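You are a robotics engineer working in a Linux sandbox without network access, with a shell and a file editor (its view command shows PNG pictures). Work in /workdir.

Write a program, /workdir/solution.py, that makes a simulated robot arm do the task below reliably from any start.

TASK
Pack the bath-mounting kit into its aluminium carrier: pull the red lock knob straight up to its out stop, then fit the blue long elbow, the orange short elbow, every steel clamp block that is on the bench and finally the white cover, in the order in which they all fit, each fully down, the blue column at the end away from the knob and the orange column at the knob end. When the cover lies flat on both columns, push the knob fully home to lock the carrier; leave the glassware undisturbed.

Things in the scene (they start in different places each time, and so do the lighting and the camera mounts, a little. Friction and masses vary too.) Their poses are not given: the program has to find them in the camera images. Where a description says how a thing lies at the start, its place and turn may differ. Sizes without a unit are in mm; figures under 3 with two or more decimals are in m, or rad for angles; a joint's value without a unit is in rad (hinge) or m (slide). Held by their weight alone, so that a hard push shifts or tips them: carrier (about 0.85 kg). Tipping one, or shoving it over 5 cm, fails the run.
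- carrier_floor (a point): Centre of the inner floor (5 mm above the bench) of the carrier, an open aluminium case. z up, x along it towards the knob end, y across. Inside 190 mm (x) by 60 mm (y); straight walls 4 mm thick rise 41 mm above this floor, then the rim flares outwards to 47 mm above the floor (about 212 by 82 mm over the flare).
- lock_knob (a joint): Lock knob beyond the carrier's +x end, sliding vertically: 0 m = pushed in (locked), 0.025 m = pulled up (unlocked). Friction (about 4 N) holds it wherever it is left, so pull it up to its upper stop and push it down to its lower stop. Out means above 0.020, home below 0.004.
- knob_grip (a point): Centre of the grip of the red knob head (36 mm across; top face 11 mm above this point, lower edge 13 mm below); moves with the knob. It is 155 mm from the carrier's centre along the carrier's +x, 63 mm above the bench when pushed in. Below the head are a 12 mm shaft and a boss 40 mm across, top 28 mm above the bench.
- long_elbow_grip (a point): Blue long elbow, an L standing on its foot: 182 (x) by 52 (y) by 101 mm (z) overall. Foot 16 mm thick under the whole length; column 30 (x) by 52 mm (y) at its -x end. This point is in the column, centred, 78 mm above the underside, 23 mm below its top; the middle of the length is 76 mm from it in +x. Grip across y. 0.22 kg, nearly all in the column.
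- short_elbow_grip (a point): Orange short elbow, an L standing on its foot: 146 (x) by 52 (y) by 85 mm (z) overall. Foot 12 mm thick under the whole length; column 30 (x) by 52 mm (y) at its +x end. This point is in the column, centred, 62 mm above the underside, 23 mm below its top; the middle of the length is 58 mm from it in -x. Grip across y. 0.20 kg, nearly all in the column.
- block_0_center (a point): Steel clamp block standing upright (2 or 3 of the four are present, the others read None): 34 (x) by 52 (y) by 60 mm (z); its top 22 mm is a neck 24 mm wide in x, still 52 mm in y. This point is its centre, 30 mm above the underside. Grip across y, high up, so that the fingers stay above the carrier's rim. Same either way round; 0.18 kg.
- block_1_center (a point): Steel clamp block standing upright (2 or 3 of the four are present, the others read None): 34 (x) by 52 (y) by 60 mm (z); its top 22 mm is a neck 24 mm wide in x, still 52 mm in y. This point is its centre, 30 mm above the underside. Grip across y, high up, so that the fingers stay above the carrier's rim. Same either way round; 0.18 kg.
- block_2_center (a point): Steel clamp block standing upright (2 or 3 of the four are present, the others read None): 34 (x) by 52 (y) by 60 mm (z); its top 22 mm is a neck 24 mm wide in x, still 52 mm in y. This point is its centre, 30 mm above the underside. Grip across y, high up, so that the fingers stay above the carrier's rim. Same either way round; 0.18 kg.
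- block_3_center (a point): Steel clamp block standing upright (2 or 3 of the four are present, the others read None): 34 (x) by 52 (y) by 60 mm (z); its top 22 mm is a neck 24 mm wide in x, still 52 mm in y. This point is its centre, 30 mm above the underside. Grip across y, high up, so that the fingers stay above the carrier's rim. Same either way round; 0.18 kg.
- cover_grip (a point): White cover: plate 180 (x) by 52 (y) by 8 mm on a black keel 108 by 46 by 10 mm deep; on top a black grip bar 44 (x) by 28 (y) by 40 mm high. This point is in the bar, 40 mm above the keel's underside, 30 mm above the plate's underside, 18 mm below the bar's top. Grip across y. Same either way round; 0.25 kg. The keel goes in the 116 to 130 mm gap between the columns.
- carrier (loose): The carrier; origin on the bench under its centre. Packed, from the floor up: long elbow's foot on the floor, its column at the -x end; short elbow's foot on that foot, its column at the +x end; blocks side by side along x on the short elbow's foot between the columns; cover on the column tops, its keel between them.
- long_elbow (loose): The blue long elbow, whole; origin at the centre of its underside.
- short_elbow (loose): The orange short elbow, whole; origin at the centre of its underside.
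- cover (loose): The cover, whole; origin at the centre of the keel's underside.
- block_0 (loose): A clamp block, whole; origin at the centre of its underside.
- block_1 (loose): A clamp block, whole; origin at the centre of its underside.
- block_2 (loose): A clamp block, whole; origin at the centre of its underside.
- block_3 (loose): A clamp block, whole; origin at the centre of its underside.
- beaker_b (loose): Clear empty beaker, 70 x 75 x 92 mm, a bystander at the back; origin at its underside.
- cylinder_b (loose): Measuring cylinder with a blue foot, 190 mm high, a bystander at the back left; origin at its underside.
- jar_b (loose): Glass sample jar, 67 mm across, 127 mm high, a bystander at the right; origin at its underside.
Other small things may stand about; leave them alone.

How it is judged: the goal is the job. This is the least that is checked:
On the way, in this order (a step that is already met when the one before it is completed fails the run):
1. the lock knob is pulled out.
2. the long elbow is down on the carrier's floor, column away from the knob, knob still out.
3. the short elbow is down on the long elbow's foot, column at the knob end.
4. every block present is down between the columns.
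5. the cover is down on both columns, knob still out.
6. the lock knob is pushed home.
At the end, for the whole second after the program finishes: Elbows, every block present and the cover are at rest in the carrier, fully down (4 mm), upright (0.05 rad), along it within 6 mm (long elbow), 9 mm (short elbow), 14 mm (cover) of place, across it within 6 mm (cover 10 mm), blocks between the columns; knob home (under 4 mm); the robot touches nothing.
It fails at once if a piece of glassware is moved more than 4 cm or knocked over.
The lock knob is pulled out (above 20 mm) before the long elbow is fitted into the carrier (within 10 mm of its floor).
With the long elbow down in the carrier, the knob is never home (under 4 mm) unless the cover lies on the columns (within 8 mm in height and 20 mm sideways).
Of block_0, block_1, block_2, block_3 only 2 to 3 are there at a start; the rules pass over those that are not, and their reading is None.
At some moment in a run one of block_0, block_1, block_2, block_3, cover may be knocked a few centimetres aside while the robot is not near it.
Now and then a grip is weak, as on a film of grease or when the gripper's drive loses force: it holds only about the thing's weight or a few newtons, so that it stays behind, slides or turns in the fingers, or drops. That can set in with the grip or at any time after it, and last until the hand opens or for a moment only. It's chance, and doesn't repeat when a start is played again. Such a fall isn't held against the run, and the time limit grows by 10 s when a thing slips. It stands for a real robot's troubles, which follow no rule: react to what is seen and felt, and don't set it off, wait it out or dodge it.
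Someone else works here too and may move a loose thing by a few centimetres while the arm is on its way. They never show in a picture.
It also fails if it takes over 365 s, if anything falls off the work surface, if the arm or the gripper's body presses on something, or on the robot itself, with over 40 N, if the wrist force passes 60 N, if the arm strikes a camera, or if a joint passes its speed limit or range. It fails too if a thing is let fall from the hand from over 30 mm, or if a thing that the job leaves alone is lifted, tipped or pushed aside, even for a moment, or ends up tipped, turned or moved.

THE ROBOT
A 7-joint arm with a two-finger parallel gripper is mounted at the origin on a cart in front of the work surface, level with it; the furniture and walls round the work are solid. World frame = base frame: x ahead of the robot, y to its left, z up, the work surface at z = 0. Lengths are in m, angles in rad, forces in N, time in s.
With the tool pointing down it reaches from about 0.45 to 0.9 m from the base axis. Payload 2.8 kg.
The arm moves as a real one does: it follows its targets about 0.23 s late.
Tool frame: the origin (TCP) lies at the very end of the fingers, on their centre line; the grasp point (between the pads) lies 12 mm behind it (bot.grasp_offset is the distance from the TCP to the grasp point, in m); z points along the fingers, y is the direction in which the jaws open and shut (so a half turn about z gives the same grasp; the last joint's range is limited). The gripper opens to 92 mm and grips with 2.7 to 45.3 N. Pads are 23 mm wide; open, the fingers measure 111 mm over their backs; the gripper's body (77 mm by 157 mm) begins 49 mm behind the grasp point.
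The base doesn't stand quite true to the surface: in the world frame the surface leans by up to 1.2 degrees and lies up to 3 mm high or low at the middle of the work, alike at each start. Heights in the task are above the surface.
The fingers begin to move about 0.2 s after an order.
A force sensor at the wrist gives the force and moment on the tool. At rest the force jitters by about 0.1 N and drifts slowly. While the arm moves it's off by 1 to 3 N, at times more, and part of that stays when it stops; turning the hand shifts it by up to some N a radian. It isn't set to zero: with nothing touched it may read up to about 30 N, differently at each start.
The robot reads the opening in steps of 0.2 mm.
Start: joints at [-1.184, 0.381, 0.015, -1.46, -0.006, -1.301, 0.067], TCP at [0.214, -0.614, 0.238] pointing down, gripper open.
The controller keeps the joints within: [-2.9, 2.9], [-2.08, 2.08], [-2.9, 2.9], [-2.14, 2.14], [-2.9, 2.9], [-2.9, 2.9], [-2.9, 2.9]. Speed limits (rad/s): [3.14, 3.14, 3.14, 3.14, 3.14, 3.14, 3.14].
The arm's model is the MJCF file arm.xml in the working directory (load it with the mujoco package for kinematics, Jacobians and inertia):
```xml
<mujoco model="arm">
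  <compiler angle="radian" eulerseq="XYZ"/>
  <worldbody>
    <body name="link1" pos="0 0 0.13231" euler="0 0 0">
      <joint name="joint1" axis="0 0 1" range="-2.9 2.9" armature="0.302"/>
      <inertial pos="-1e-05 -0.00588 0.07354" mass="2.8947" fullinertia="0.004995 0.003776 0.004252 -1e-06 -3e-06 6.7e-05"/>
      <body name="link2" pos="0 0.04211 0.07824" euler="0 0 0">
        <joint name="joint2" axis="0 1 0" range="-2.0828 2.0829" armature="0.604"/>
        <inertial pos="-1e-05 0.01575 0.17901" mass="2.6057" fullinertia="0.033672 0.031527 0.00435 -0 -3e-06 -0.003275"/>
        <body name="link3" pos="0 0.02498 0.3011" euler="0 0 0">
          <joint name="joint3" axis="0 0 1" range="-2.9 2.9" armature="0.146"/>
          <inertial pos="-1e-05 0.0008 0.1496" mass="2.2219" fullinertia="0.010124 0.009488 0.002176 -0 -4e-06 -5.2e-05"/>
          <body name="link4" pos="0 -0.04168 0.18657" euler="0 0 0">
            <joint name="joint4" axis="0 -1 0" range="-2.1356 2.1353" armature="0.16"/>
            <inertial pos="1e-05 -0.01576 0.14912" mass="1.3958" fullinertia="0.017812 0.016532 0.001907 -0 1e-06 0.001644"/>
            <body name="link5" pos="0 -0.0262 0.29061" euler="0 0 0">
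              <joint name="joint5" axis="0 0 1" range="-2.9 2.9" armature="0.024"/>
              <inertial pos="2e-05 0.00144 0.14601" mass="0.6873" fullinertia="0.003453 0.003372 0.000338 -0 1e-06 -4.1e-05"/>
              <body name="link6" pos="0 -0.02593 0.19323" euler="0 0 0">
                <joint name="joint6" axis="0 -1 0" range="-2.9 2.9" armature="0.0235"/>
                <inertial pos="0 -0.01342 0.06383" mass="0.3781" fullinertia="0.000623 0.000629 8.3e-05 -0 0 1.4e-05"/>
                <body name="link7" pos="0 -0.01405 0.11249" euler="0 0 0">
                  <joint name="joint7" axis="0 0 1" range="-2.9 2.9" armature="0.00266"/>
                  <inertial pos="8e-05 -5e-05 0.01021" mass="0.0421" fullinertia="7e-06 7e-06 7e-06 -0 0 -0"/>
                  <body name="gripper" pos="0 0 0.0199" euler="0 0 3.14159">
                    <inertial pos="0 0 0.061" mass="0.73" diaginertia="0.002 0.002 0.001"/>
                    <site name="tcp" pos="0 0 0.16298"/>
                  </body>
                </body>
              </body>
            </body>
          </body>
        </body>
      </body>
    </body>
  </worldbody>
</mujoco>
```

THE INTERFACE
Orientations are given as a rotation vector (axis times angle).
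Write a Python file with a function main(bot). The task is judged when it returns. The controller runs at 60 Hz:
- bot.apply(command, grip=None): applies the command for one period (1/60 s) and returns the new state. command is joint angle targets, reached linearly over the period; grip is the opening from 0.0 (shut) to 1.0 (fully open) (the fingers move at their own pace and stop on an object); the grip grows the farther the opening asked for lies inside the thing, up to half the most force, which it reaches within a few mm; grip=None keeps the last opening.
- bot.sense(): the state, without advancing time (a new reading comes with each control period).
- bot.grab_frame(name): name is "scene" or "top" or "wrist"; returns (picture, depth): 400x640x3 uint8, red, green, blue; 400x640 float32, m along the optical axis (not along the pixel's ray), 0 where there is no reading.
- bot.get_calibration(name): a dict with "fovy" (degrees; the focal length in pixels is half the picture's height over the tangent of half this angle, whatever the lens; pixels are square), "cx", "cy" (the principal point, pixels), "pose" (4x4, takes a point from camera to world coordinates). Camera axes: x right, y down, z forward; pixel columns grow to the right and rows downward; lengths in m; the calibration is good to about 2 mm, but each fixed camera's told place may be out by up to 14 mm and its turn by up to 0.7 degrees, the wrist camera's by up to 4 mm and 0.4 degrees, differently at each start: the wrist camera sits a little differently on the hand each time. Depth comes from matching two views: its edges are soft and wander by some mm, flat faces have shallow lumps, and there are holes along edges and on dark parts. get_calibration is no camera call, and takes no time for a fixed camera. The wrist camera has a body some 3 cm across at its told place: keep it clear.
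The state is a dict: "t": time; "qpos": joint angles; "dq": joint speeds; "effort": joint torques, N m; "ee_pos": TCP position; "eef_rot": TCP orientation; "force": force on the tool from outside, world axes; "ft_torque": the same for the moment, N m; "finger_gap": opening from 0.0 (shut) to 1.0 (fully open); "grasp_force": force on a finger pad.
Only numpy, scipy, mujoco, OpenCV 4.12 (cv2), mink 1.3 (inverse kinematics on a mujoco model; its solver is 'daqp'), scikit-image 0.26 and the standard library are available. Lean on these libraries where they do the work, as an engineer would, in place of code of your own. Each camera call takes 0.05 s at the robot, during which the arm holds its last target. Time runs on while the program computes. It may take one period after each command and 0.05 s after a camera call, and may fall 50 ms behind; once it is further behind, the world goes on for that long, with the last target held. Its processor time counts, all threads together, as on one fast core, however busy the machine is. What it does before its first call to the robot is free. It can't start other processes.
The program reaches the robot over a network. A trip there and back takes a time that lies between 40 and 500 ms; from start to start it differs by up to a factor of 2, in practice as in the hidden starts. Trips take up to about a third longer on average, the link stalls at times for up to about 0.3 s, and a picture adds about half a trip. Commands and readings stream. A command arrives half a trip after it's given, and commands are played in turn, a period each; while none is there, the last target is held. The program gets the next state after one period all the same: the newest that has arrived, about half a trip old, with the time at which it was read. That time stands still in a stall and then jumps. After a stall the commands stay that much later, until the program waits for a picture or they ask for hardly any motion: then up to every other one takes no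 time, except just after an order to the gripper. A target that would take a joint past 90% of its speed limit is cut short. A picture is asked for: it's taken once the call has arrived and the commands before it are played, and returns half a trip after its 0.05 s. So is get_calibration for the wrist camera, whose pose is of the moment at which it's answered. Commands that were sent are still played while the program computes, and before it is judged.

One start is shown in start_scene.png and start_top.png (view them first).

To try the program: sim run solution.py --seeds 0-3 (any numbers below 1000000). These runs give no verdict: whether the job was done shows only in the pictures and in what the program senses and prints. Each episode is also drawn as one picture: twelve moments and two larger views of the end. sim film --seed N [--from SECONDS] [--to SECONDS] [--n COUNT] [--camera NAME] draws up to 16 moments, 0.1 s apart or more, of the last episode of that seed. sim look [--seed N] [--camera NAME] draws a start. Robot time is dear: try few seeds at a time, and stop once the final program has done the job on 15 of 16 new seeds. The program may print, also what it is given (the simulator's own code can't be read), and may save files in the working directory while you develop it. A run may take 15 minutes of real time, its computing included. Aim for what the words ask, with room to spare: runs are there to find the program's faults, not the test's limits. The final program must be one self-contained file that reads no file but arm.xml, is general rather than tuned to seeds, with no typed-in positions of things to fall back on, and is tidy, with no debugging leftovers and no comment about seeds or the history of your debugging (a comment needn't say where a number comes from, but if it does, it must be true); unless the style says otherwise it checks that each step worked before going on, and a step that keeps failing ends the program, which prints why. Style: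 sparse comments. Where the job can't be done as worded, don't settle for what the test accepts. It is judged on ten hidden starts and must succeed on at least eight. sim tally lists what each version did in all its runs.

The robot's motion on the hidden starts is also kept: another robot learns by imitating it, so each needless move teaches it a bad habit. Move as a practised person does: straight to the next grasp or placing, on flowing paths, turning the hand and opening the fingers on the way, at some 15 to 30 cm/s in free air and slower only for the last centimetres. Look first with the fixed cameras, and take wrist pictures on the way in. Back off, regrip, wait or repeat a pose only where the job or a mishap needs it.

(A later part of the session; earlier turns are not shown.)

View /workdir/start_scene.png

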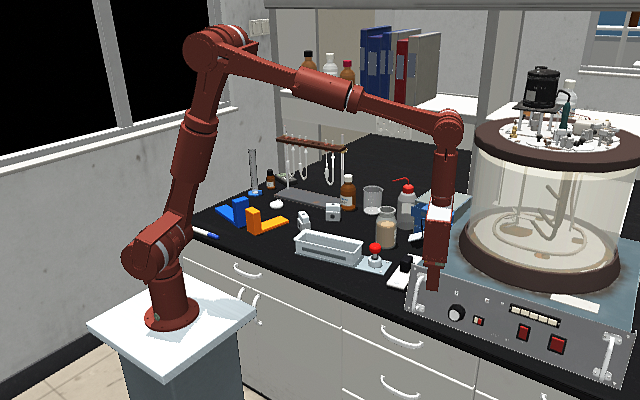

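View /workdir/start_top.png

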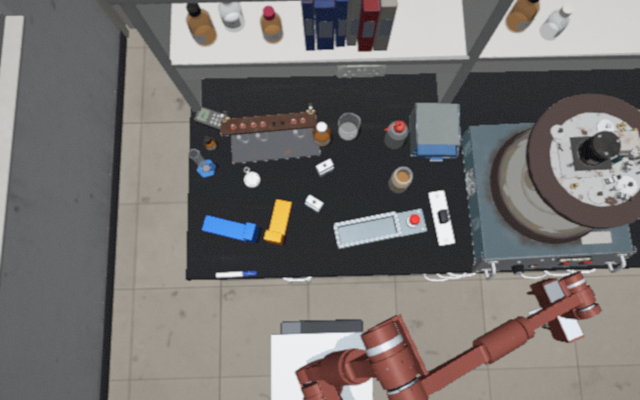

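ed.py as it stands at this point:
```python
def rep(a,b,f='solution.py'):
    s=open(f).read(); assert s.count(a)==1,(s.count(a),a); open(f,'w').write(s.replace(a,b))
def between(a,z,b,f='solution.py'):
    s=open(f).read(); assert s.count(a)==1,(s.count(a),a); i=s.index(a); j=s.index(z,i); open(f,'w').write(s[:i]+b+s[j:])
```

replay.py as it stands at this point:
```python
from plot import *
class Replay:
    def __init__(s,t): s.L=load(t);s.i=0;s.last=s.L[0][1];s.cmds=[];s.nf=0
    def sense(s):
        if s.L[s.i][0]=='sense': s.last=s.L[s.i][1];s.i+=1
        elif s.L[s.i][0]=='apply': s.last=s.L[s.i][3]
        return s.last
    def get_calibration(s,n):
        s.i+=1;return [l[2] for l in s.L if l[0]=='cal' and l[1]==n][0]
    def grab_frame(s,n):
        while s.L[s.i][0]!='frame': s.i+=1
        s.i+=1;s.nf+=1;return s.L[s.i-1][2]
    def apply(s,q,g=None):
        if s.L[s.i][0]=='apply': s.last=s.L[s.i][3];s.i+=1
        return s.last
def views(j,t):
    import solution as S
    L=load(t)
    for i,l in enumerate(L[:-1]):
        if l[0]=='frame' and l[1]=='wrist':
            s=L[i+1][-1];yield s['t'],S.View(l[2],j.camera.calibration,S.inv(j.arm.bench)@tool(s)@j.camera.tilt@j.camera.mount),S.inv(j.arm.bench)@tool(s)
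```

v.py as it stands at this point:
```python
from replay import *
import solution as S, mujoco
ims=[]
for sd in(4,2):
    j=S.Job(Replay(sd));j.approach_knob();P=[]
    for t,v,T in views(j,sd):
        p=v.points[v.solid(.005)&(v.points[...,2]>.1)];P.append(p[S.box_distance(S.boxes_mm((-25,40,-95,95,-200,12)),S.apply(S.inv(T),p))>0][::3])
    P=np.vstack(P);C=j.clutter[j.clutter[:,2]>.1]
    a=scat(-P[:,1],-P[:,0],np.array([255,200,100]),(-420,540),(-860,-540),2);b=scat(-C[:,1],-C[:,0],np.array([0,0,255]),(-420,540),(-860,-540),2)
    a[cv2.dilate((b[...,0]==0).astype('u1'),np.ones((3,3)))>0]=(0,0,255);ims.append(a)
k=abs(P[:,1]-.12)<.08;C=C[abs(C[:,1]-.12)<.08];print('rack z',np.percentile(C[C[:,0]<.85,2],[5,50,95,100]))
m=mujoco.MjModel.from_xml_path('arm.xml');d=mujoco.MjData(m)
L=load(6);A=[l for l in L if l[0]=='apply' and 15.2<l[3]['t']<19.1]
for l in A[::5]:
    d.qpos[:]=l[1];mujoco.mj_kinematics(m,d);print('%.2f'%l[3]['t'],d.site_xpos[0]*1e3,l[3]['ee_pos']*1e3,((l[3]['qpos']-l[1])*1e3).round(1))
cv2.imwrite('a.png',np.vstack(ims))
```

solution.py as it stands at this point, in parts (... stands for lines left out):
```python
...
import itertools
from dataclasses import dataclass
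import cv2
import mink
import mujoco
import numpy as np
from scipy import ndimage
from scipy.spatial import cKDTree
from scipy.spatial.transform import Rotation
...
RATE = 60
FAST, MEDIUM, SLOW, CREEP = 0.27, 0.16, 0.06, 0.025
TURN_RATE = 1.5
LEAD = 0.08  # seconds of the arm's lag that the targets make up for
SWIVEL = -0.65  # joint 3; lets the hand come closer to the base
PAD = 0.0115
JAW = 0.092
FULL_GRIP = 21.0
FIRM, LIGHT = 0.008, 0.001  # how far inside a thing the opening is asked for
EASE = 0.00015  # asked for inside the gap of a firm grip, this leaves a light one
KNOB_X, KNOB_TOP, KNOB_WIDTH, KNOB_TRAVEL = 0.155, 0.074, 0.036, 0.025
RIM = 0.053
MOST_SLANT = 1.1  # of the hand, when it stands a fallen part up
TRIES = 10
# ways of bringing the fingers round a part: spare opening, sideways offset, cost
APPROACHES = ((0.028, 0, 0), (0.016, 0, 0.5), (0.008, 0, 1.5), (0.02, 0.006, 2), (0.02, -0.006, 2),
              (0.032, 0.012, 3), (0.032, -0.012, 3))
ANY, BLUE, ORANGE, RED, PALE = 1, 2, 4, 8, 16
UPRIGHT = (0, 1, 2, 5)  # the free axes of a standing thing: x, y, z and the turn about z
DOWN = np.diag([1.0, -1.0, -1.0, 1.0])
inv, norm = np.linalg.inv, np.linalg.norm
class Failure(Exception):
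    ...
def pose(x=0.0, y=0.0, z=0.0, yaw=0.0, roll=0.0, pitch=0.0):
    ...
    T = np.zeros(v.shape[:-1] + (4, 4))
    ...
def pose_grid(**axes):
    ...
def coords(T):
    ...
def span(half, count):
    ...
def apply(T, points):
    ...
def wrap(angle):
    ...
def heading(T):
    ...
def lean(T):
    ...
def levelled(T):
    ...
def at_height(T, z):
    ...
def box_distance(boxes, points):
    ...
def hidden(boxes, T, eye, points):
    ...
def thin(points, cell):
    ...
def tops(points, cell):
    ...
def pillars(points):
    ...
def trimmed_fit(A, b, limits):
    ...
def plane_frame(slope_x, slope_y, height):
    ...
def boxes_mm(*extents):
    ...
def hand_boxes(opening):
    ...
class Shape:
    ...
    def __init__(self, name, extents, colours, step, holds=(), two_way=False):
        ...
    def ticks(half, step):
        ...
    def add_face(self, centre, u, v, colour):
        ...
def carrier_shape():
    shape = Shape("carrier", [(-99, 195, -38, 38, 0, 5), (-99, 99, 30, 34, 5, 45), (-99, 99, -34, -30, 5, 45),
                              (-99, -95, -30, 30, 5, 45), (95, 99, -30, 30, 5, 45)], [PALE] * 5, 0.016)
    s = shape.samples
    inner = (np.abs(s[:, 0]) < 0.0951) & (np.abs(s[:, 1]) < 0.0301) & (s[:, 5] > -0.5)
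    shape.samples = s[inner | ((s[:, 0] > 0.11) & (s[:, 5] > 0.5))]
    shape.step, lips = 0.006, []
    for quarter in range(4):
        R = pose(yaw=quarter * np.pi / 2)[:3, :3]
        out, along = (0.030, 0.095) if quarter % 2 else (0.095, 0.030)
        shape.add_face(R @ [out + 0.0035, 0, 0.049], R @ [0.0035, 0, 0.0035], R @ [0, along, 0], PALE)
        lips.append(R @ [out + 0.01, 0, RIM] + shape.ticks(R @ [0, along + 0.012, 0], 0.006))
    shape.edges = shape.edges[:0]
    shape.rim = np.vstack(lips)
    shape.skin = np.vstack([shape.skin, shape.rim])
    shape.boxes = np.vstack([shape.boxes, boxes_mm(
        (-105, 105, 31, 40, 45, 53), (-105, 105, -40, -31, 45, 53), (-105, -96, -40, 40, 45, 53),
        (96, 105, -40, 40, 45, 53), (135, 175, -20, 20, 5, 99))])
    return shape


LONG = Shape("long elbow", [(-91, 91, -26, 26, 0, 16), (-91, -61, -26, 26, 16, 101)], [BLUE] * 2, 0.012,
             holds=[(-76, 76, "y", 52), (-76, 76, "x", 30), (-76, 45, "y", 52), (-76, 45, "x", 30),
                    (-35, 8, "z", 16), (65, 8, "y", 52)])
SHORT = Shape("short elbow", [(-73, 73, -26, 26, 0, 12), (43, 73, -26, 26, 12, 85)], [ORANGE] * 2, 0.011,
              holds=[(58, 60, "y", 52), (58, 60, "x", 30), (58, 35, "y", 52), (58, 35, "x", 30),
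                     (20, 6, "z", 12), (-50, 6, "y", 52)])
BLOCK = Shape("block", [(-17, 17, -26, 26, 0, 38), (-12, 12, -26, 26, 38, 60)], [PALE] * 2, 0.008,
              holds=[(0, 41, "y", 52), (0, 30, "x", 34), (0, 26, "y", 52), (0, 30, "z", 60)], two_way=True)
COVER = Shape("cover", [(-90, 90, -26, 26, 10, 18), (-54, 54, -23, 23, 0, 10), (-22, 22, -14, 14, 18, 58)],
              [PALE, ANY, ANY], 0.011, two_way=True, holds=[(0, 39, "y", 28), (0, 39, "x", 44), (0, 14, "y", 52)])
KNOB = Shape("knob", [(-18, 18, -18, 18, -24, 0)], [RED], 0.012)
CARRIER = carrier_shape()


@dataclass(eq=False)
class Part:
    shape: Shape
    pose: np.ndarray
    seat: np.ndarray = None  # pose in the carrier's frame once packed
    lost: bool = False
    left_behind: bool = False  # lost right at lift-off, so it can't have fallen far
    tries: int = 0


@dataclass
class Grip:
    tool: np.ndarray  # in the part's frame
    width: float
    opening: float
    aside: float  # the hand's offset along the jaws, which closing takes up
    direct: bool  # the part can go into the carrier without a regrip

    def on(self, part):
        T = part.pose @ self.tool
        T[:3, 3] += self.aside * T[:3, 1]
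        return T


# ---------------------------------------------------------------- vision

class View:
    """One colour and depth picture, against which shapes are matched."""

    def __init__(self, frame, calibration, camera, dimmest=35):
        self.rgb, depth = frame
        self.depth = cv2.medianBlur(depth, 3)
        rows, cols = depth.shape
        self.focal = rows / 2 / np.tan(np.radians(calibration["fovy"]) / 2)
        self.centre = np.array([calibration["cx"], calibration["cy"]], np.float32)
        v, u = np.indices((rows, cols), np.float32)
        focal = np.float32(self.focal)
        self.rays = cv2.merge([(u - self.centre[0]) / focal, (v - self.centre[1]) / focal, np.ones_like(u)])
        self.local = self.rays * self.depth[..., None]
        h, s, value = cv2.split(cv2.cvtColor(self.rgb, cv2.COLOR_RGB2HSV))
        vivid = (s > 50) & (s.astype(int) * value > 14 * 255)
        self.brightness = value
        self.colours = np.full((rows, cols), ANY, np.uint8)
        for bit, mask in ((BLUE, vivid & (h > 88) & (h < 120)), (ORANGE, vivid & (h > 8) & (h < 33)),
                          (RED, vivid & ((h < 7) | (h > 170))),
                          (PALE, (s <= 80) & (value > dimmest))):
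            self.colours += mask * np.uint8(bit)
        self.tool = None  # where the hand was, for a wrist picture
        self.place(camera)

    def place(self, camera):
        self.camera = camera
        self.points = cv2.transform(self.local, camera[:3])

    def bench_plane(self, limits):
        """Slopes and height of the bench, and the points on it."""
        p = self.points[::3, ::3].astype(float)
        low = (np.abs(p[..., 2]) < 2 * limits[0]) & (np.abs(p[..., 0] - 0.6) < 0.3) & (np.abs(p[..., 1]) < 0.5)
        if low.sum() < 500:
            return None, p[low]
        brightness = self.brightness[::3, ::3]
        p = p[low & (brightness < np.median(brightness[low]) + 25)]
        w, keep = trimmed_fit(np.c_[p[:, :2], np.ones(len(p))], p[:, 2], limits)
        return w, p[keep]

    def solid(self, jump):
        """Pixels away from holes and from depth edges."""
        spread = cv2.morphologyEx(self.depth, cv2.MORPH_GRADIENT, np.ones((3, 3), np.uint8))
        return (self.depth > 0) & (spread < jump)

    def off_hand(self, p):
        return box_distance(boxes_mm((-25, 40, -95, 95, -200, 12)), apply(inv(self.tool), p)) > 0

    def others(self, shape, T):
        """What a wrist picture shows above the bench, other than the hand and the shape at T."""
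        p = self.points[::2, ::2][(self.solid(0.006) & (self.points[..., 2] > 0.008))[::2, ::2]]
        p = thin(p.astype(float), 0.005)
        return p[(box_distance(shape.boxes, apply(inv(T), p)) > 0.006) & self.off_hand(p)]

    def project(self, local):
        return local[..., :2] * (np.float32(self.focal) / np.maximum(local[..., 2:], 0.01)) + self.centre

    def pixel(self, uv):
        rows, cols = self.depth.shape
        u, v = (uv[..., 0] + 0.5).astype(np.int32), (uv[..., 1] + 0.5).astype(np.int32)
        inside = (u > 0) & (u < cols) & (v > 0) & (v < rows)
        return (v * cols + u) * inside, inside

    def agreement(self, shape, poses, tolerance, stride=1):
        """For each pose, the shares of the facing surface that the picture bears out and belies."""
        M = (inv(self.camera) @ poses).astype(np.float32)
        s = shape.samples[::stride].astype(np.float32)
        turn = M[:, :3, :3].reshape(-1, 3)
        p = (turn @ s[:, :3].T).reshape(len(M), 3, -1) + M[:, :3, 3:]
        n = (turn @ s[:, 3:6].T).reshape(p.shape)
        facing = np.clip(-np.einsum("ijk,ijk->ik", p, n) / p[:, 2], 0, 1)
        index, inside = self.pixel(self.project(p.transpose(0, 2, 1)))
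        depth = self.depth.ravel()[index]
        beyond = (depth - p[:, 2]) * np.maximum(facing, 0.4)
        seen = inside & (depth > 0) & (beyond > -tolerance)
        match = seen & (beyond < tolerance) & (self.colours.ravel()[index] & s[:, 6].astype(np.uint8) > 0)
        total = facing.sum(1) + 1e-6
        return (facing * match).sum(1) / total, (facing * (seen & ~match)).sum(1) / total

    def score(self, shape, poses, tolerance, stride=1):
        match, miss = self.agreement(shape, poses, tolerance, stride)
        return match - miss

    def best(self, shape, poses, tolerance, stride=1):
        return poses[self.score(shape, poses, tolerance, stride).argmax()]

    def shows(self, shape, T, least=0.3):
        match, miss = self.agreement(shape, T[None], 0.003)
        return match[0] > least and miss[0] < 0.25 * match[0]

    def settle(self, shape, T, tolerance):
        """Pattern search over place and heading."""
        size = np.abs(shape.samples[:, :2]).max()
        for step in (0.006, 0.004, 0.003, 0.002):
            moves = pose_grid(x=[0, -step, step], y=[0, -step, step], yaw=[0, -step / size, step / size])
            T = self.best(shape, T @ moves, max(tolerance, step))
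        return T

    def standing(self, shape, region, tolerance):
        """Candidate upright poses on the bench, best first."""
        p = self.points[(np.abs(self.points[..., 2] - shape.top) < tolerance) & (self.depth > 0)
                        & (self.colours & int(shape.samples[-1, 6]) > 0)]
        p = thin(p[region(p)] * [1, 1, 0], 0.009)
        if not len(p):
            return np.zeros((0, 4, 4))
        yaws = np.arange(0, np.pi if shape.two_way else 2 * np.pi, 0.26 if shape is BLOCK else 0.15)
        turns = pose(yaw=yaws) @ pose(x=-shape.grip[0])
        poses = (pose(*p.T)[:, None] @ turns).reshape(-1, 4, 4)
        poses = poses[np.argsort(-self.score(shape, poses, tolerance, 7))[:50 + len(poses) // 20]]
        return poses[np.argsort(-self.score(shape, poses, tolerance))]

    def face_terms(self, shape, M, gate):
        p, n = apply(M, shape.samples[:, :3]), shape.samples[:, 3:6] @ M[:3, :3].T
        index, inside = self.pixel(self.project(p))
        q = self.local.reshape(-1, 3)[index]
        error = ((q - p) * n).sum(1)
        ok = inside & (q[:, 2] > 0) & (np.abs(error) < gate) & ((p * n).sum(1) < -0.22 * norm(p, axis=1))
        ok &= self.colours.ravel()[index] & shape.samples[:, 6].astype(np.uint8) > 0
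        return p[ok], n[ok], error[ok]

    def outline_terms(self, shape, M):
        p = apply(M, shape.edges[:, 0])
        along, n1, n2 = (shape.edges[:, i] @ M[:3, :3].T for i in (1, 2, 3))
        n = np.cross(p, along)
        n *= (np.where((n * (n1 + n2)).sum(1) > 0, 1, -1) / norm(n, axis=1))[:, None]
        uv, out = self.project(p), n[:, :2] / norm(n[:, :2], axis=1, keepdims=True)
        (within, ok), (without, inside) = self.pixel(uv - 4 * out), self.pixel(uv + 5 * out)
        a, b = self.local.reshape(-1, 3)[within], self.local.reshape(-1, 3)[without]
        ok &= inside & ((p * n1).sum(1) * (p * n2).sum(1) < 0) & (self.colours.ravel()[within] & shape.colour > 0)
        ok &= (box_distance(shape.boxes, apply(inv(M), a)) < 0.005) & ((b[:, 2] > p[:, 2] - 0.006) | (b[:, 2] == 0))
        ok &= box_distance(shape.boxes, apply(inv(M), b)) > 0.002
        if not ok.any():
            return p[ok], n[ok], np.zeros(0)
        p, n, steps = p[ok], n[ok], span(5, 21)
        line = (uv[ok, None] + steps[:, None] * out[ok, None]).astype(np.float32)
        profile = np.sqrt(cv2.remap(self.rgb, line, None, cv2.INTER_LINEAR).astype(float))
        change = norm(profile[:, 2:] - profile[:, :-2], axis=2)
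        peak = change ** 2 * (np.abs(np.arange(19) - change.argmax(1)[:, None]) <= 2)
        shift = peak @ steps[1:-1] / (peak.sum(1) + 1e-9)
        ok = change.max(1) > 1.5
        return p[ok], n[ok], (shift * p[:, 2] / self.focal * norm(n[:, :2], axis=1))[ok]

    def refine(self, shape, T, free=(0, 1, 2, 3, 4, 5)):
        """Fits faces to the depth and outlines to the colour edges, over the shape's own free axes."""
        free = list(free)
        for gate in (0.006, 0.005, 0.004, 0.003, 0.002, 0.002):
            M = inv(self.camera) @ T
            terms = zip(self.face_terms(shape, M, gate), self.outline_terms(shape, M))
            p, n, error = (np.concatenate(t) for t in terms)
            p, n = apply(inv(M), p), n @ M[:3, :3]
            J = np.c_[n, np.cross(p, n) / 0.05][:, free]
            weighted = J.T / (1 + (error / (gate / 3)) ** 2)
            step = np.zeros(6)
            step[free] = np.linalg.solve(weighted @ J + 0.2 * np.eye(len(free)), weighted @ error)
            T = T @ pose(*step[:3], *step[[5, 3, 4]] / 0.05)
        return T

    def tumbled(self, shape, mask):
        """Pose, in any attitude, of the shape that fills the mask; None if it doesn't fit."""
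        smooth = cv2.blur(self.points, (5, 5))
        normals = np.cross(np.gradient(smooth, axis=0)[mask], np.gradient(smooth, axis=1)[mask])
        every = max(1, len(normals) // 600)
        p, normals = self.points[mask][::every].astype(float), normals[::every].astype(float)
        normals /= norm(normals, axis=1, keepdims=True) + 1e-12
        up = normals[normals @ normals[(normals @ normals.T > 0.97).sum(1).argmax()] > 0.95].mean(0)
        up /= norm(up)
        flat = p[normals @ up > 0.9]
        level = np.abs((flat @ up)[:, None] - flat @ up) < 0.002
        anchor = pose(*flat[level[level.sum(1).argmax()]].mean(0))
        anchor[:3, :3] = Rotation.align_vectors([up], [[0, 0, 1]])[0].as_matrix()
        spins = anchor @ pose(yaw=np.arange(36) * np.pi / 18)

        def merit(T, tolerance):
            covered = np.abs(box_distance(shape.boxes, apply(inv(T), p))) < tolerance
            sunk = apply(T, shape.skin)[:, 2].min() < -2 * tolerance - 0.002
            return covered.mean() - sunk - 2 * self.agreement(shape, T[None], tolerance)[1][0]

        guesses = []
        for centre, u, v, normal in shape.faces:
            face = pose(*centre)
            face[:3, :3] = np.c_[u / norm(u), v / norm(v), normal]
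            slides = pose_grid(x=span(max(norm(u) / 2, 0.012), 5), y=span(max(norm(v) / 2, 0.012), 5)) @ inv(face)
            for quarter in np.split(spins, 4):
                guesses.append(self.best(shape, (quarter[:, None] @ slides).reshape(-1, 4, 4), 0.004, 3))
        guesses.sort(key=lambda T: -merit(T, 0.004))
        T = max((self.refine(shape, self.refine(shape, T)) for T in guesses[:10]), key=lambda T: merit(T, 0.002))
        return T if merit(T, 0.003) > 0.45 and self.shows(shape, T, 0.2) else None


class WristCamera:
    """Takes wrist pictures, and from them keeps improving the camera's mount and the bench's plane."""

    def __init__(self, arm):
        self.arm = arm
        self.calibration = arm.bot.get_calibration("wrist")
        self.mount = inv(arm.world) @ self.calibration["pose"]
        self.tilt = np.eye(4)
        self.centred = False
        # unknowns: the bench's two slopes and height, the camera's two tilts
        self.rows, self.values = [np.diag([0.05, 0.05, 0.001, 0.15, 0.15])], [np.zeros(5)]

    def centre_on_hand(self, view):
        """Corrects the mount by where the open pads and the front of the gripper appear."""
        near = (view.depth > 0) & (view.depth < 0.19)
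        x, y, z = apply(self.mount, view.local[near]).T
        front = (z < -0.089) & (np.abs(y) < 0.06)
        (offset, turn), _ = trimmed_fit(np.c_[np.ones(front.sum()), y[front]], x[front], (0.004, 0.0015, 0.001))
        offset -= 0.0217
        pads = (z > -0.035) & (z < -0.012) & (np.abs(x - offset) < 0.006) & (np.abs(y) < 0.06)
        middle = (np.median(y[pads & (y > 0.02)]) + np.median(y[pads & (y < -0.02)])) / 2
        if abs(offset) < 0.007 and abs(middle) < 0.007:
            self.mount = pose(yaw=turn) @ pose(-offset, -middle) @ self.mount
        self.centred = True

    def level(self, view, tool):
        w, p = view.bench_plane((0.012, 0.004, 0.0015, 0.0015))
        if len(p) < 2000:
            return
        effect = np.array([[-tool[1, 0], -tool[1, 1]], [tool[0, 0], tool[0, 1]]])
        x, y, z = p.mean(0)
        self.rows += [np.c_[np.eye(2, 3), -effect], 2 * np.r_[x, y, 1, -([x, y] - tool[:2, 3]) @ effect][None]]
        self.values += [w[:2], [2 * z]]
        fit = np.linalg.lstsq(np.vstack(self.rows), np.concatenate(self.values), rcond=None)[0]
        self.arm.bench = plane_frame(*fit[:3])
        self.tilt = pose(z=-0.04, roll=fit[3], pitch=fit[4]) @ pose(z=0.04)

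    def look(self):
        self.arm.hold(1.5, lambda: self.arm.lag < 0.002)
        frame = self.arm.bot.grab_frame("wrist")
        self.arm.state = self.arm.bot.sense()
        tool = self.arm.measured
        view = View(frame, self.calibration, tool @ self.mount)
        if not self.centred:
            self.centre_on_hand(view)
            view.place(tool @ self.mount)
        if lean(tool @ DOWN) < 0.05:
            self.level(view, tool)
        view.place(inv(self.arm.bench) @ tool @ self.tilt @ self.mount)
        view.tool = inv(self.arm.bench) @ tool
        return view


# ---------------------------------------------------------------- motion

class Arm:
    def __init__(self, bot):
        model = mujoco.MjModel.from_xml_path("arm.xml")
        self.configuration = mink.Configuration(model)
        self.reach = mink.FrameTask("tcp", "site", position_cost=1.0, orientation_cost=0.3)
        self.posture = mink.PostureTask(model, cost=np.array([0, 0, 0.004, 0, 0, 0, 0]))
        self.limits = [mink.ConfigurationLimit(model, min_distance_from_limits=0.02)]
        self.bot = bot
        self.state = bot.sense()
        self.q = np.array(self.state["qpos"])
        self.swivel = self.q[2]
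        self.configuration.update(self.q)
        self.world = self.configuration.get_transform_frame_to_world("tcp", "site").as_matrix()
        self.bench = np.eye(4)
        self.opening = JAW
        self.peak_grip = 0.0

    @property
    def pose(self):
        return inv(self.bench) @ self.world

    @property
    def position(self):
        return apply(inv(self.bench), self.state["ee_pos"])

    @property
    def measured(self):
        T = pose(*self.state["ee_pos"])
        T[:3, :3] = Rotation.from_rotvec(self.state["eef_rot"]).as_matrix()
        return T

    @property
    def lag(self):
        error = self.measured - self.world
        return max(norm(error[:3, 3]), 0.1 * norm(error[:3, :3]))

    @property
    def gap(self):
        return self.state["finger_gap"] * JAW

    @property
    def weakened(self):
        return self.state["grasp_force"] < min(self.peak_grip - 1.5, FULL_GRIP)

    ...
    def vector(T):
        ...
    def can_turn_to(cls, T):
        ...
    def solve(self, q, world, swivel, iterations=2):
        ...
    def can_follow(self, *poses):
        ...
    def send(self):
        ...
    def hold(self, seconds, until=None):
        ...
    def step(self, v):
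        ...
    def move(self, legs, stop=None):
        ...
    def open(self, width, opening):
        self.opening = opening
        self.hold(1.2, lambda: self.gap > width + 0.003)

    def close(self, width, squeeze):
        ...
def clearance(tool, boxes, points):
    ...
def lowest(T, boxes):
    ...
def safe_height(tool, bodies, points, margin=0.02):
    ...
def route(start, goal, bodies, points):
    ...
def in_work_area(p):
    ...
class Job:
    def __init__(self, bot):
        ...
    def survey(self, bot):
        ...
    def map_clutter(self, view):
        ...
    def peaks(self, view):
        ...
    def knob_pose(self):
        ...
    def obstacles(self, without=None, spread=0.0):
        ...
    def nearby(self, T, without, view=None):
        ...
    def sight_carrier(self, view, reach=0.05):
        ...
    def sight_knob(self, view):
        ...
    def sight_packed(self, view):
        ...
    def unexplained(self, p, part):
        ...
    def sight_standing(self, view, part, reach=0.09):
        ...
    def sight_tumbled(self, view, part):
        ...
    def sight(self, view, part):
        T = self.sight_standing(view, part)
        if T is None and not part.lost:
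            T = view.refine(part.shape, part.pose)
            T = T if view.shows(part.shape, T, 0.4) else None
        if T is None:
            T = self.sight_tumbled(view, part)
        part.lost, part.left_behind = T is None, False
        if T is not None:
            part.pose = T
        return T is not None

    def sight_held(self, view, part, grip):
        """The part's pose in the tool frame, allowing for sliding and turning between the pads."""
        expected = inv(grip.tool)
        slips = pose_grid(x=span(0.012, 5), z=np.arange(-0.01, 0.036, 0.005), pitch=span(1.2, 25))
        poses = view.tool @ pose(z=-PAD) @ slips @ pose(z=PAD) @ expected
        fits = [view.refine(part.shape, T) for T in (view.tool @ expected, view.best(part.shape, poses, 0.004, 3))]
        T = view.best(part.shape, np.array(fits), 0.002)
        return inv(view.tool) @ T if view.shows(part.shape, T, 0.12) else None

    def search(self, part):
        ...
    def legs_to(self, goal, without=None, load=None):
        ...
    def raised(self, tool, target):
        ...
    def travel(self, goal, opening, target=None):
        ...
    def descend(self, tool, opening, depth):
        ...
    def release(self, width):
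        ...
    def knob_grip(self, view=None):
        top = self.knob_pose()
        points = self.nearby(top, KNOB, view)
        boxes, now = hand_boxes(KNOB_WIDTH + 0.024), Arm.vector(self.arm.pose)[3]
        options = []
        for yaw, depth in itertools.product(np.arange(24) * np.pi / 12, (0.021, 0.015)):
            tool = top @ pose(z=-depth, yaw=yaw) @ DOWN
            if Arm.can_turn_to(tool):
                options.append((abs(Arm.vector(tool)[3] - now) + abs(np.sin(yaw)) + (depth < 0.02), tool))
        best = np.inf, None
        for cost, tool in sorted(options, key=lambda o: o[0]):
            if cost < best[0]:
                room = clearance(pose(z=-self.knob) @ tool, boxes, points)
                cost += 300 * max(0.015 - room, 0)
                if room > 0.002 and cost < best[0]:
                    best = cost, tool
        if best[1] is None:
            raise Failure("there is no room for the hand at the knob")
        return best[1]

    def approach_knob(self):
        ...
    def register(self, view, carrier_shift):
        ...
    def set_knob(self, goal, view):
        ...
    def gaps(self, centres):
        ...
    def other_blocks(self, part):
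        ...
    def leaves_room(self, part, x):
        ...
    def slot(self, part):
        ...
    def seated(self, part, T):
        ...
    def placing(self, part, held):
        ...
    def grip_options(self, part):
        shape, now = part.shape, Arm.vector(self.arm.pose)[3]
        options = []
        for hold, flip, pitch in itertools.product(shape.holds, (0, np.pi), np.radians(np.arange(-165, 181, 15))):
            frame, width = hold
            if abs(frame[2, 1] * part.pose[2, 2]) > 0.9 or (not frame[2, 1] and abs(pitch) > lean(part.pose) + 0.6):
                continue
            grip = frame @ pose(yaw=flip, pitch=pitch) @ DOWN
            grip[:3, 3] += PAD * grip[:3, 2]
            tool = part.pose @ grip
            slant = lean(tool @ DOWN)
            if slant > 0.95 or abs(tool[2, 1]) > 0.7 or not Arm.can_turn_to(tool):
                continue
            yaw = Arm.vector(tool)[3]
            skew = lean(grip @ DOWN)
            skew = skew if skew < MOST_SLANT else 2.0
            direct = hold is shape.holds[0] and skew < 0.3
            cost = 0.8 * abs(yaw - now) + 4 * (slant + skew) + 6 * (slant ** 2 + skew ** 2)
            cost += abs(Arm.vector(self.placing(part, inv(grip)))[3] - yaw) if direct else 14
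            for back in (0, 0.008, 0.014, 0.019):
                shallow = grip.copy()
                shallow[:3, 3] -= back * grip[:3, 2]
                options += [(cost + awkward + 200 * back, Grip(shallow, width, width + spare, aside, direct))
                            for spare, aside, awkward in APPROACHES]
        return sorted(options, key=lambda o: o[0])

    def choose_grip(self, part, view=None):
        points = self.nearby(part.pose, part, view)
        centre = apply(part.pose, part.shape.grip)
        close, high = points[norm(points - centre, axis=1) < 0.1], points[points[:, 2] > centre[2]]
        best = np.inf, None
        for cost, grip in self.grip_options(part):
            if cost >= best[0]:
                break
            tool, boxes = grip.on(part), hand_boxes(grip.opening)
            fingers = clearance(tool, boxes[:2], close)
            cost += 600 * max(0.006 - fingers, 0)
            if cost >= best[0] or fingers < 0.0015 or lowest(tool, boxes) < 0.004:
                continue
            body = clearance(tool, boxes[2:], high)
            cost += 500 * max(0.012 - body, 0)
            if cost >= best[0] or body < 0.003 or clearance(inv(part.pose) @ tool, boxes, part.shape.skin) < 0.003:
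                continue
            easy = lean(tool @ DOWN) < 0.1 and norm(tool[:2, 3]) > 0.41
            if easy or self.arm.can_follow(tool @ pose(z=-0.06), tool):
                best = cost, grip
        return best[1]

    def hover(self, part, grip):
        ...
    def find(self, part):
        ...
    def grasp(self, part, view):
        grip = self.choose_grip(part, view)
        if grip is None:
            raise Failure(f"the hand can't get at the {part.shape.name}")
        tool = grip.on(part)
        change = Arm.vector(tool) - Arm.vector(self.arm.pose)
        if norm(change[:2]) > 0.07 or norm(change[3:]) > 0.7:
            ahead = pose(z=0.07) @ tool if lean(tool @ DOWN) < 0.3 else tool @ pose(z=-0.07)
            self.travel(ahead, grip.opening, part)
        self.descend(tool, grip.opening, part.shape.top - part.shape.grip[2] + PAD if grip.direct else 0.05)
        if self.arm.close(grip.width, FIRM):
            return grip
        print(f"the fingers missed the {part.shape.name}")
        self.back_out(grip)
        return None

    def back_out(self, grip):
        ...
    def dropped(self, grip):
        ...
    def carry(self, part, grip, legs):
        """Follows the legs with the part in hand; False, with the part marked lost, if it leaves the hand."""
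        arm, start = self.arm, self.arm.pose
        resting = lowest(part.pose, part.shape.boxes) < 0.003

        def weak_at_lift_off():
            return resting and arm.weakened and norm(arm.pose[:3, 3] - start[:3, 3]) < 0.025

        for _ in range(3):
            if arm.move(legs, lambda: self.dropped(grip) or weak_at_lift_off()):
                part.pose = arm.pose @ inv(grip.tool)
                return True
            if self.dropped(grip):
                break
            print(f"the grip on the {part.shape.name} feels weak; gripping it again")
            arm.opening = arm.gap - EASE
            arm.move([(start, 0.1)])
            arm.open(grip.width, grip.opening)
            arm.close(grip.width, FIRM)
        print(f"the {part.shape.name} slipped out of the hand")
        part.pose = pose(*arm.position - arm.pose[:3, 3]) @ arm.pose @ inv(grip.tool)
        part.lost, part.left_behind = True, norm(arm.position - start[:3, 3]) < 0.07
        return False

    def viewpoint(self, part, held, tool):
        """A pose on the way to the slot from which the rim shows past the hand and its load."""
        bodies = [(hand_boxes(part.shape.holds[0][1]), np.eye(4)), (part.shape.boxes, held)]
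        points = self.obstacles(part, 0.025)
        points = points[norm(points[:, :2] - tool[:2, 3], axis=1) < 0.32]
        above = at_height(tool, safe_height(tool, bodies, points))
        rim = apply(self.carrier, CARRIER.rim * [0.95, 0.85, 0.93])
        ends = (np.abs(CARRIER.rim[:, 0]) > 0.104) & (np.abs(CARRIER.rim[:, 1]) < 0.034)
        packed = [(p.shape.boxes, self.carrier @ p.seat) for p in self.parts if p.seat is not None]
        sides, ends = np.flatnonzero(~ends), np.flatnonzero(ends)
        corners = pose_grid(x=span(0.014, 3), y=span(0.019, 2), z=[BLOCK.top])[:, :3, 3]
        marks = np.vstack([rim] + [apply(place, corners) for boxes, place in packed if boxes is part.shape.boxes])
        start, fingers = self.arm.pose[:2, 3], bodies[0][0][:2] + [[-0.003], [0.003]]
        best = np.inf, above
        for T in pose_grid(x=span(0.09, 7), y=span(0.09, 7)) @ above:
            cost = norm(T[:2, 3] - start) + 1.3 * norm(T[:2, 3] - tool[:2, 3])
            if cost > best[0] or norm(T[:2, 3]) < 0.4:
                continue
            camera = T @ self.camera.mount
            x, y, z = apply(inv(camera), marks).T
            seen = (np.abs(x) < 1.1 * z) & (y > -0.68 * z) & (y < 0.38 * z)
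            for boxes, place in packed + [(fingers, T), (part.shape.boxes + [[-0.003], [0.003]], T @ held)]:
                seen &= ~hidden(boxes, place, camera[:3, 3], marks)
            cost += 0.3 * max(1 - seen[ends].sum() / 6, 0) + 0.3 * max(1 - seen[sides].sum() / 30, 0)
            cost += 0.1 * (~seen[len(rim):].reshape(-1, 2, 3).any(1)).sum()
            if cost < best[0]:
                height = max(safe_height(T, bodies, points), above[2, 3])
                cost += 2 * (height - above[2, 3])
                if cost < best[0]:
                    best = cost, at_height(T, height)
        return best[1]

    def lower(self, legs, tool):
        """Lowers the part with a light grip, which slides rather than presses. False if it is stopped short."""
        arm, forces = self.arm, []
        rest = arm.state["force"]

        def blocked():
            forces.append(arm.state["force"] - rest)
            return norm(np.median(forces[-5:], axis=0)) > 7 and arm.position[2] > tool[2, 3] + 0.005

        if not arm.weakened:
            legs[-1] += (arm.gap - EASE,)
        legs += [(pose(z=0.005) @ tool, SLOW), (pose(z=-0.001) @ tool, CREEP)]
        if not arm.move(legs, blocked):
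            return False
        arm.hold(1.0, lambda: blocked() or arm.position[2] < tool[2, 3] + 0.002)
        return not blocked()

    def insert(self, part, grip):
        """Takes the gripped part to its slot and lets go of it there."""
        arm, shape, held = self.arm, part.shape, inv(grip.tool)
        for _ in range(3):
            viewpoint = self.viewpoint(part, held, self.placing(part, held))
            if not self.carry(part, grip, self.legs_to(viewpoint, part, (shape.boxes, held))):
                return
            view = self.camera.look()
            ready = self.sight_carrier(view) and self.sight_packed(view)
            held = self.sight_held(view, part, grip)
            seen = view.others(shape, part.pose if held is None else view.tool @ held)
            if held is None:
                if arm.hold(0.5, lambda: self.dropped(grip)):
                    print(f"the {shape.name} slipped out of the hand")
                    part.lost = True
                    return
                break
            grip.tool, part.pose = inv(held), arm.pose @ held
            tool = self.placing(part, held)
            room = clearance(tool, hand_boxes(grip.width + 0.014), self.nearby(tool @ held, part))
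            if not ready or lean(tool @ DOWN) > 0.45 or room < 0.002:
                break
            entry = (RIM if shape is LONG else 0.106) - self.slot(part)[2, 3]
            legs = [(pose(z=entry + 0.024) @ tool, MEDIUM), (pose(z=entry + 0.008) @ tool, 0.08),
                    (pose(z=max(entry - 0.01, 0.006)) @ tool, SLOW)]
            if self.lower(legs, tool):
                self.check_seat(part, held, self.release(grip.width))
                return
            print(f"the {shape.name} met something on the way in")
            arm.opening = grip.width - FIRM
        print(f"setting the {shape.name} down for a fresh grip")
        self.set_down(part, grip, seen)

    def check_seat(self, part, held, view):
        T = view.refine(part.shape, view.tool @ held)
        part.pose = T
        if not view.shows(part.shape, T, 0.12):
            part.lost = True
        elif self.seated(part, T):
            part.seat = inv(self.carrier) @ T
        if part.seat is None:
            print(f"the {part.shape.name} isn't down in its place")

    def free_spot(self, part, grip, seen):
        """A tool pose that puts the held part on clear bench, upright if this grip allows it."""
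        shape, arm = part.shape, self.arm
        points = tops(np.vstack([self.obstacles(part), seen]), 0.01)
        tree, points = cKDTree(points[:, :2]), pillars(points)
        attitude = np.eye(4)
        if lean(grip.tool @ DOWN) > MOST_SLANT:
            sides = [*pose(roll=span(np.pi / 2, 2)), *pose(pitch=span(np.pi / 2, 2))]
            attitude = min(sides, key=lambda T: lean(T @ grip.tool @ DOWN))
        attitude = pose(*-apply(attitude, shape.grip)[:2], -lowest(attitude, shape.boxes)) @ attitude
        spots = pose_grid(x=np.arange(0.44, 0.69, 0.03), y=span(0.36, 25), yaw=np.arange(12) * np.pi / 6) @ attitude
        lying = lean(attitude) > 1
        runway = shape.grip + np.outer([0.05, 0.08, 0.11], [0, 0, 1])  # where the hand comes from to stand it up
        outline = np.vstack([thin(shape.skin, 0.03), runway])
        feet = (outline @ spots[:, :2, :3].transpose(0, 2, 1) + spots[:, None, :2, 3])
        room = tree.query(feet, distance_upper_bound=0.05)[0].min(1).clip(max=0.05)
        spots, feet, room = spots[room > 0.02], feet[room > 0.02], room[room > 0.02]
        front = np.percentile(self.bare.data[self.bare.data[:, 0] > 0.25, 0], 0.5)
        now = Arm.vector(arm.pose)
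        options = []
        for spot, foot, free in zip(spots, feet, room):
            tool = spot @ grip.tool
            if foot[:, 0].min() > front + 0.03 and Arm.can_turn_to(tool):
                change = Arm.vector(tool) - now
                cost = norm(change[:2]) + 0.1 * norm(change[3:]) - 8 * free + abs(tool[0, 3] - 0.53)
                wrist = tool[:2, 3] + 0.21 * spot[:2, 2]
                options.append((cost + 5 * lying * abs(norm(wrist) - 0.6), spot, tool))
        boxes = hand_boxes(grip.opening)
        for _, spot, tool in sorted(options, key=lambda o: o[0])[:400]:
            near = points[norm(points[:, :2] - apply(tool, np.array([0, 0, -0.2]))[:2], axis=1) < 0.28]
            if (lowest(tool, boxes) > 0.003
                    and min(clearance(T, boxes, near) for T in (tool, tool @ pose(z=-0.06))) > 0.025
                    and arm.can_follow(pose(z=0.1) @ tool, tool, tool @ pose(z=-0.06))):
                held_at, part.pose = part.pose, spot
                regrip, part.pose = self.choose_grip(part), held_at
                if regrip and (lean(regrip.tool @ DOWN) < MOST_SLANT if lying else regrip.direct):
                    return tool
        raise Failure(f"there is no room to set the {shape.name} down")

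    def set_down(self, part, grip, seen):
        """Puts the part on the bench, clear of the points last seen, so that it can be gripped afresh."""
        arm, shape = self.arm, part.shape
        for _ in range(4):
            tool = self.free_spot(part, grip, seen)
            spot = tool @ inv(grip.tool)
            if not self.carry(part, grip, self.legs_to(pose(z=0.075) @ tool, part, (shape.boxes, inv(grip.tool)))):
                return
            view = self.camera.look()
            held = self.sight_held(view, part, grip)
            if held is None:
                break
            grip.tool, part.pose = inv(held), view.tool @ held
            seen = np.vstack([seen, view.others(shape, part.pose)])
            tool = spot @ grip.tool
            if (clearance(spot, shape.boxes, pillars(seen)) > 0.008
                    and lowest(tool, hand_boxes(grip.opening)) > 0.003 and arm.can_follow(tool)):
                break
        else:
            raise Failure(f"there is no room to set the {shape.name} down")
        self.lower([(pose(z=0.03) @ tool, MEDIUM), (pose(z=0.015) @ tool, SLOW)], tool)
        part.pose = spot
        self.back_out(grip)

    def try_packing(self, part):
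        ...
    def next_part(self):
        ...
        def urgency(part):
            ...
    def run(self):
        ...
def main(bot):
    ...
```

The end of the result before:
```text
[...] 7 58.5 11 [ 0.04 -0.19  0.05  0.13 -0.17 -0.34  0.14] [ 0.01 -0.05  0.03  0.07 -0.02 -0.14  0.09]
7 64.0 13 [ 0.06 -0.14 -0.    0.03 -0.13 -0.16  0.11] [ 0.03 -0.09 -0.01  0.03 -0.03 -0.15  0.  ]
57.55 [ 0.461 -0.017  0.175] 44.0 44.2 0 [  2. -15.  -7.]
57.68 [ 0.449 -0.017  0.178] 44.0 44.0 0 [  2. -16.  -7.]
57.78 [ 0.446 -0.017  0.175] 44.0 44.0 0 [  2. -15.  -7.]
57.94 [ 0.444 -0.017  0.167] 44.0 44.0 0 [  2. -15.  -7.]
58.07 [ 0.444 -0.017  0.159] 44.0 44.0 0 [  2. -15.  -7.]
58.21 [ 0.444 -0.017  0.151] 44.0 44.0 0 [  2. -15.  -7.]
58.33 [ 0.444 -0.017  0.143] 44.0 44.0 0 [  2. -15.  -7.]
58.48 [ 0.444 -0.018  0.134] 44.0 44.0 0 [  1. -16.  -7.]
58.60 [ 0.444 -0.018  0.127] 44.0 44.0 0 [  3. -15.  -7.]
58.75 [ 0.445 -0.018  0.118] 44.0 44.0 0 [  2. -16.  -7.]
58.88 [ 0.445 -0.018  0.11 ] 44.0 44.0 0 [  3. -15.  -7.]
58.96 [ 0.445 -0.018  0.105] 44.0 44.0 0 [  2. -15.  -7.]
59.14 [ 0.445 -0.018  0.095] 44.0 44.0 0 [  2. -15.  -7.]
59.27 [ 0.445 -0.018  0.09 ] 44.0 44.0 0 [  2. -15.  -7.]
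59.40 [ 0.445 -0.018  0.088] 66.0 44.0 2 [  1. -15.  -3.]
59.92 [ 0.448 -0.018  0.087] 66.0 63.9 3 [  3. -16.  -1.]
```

```bash
cd /workdir; python - <<'E'
from ed import *
rep('''    def on(self, part):''','''    def play(self, shape):
        """The axes over which a held part is fitted; flat pads leave only sliding and turning between them."""
        jaw = int(np.abs(self.tool[:3, 1]).argmax())
        return ((jaw + 1) % 3, (jaw + 2) % 3, 3 + jaw) if shape.two_way else range(6)

    def on(self, part):''')
rep('''        fits = [view.refine(part.shape, T) for T in (view.tool @ expected, view.best(part.shape, poses, 0.004, 3))]
''','''        guesses = view.tool @ expected, view.best(part.shape, poses, 0.004, 3)
        fits = [view.refine(part.shape, T, grip.play(part.shape)) for T in guesses]
''')
between("    def lower(","    def insert",'''    def lower(self, legs, tool):
        """Lowers the part with a light grip, which slides rather than presses. False if it is stopped short."""
        arm, forces, grips = self.arm, [], []
        rest = arm.state["force"]

        def upset():
            forces.append(arm.state["force"] - rest)
            grips.append(arm.holding)
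            blocked = len(forces) > 4 and norm(np.median(forces[-5:], axis=0)) > 7
            return (blocked or not any(grips[-2:])) and arm.position[2] > tool[2, 3] + 0.005

        ease = arm.gap - (3 * EASE if arm.weakened else EASE)
        legs = legs[:-1] + [(*legs[-1], ease), (pose(z=0.005) @ tool, SLOW), (pose(z=-0.001) @ tool, CREEP)]
        if not arm.move(legs, upset):
            return False
        arm.hold(1.0, lambda: upset() or arm.position[2] < tool[2, 3] + 0.002)
        return not upset()

''')
rep('''    @property
    def weakened''','''    @property
    def holding(self):
        return self.state["grasp_force"] > 0.3

    @property
    def weakened''')
between("    def insert","    def check_seat",'''    def insert(self, part, grip):
        """Takes the gripped part to its slot and lets go of it there."""
        arm, shape, held = self.arm, part.shape, inv(grip.tool)
        for _ in range(3):
            viewpoint = self.viewpoint(part, held, self.placing(part, held))
            if not self.carry(part, grip, self.legs_to(viewpoint, part, (shape.boxes, held))):
                return
            view = self.camera.look()
            if not arm.holding:
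                return self.lose(part, grip)
            ready = self.sight_carrier(view) and self.sight_packed(view)
            held = self.sight_held(view, part, grip)
            if held is None:
                break
            grip.tool, part.pose = inv(held), view.tool @ held
            tool = self.placing(part, held)
            room = clearance(tool, hand_boxes(grip.width + 0.014), self.nearby(tool @ held, part))
            if not ready or lean(tool @ DOWN) > 0.45 or room < 0.002:
                break
            entry = (RIM if shape is LONG else COLUMN_TOP) - self.slot(part)[2, 3]
            above = pose(z=entry + 0.024) @ tool
            legs = [(at_height(arm.pose, max(arm.pose[2, 3], above[2, 3])), MEDIUM), (above, MEDIUM),
                    (pose(z=entry + 0.008) @ tool, 0.08), (pose(z=max(entry - 0.01, 0.006)) @ tool, SLOW)]
            if self.lower(legs, tool):
                return self.check_seat(part, grip, self.release(grip.width))
            if not arm.holding:
                return self.lose(part, grip, gently=True)
            print(f"the {shape.name} met something on the way in")
            arm.opening = grip.width - FIRM
        print(f"setting the {shape.name} down for a fresh grip")
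        self.set_down(part, grip, view.others(shape, view.tool @ inv(grip.tool)))

''')
rep("def check_seat(self, part, held, view):\n        T = view.refine(part.shape, view.tool @ held)","def check_seat(self, part, grip, view):\n        T = view.refine(part.shape, view.tool @ inv(grip.tool), grip.play(part.shape))")
rep("RIM = 0.053\n","RIM, COLUMN_TOP = 0.053, 0.106\n")
between('''        print(f"the {part.shape.name} slipped out of the hand")''',"    def viewpoint",'''        self.lose(part, grip, gently=norm(arm.position - start[:3, 3]) < 0.07)
        return False

    def lose(self, part, grip, gently=False):
        print(f"the {part.shape.name} slipped out of the hand")
        part.pose = inv(self.arm.bench) @ self.arm.measured @ inv(grip.tool)
        part.lost, part.likely_upright = True, gently

''')
s=open('solution.py').read().replace("left_behind: bool = False  # lost right at lift-off, so it can't have fallen far","likely_upright: bool = False  # lost at lift-off or over its slot").replace("left_behind","likely_upright");open('solution.py','w').write(s)
rep('''            held = self.sight_held(view, part, grip)
            if held is None:
                break
            grip.tool, part.pose = inv(held), view.tool @ held
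            seen =''','''            if not arm.holding:
                return self.lose(part, grip)
            held = self.sight_held(view, part, grip)
            if held is None:
                break
            grip.tool, part.pose = inv(held), view.tool @ held
            seen =''')
rep('''            body = clearance(tool, boxes[2:], high)
''','''            if clearance(tool, np.array([[boxes[1, 0], boxes[0, 1]]]), close) < 0.0005:
                continue
            body = clearance(tool, boxes[2:], high)
''')
rep('''if direct else 14
''','''if direct else 14
            cost += 8 * sum(np.allclose(grip[:3, :3], T[:3, :3]) for T in part.failed_grips)
''')
rep("    tries: int = 0\n","    tries: int = 0\n    failed_grips: tuple = ()\n")
rep('''        self.back_out(grip)
        return None''','''        part.failed_grips += (grip.tool,)
        self.back_out(grip)
        return None''')
rep('''            if foot[:, 0].min() > front + 0.03 and Arm.can_turn_to(tool):''','''            within_reach = 0.43 < norm(tool[:2, 3] - 0.295 * tool[:2, 2]) < 0.78
            if within_reach and foot[:, 0].min() > front + 0.03 and Arm.can_turn_to(tool):''')
rep("sorted(options, key=lambda o: o[0])[:400]","sorted(options, key=lambda o: o[0])")
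rep("        self.hold(1.2, lambda: self.gap > width + 0.003)","        self.hold(1.2, lambda: self.gap > width + 0.003 and not self.holding)")
E
cat > v.py <<'E'
from replay import *
import solution as S,time,warnings
for tag,sh,T,gs in(('12_drop',S.BLOCK,[627.8,-170.1,17.4,-162.4,0.1,89.9],0),('13_drop',S.LONG,[514.6,33.3,90.9,-77.8,0.,-90.1],0),('5_drop',S.SHORT,[557.3,-91.9,73.7,-122.3,-0.5,89.9],0)):
    j=S.Job(Replay(tag));j.approach_knob();j.knob=.025
    for p in j.parts[:{S.BLOCK:2,S.LONG:0,S.SHORT:1}[sh]]: p.seat=j.slot(p)
    p=[p for p in j.parts if p.shape is sh][0]
    p.pose=S.pose(*np.array(T[:3])/1e3,*np.radians(T[3:]))
    for k in range(3):
        t=time.time();g=j.choose_grip(p);print(tag,'grip',g and (g.tool[:3,3],np.degrees(S.lean(g.tool@S.DOWN)),g.direct),time.time()-t)
        if g is None or g.direct:break
        j.arm.move([(g.on(p),.3)]);t=time.time()
        try: tl=j.free_spot(p,g,np.zeros((0,3)))
        except S.Failure as e: print(e,time.time()-t);break
        p.pose=tl@S.inv(g.tool);print(' spot',p.pose[:3,3],p.pose[:3,2],time.time()-t);j.arm.move([(S.pose(z=.1)@tl,.3)])
E
python v.py
```

```text
12_drop grip (array([ 0.003 , -0.    ,  0.0243]), np.float64(59.999999999999986), False) 0.13828468322753906
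there is no room to set the block down 0.3852968215942383
13_drop grip (array([ 0.0569,  0.    , -0.0001]), np.float64(45.00000000000001), False) 0.023220300674438477
there is no room to set the long elbow down 0.11200642585754395
5_drop grip (array([-0.0419,  0.    , -0.0021]), np.float64(45.00000000000001), False) 0.025372743606567383
there is no room to set the short elbow down 0.16175532341003418
```

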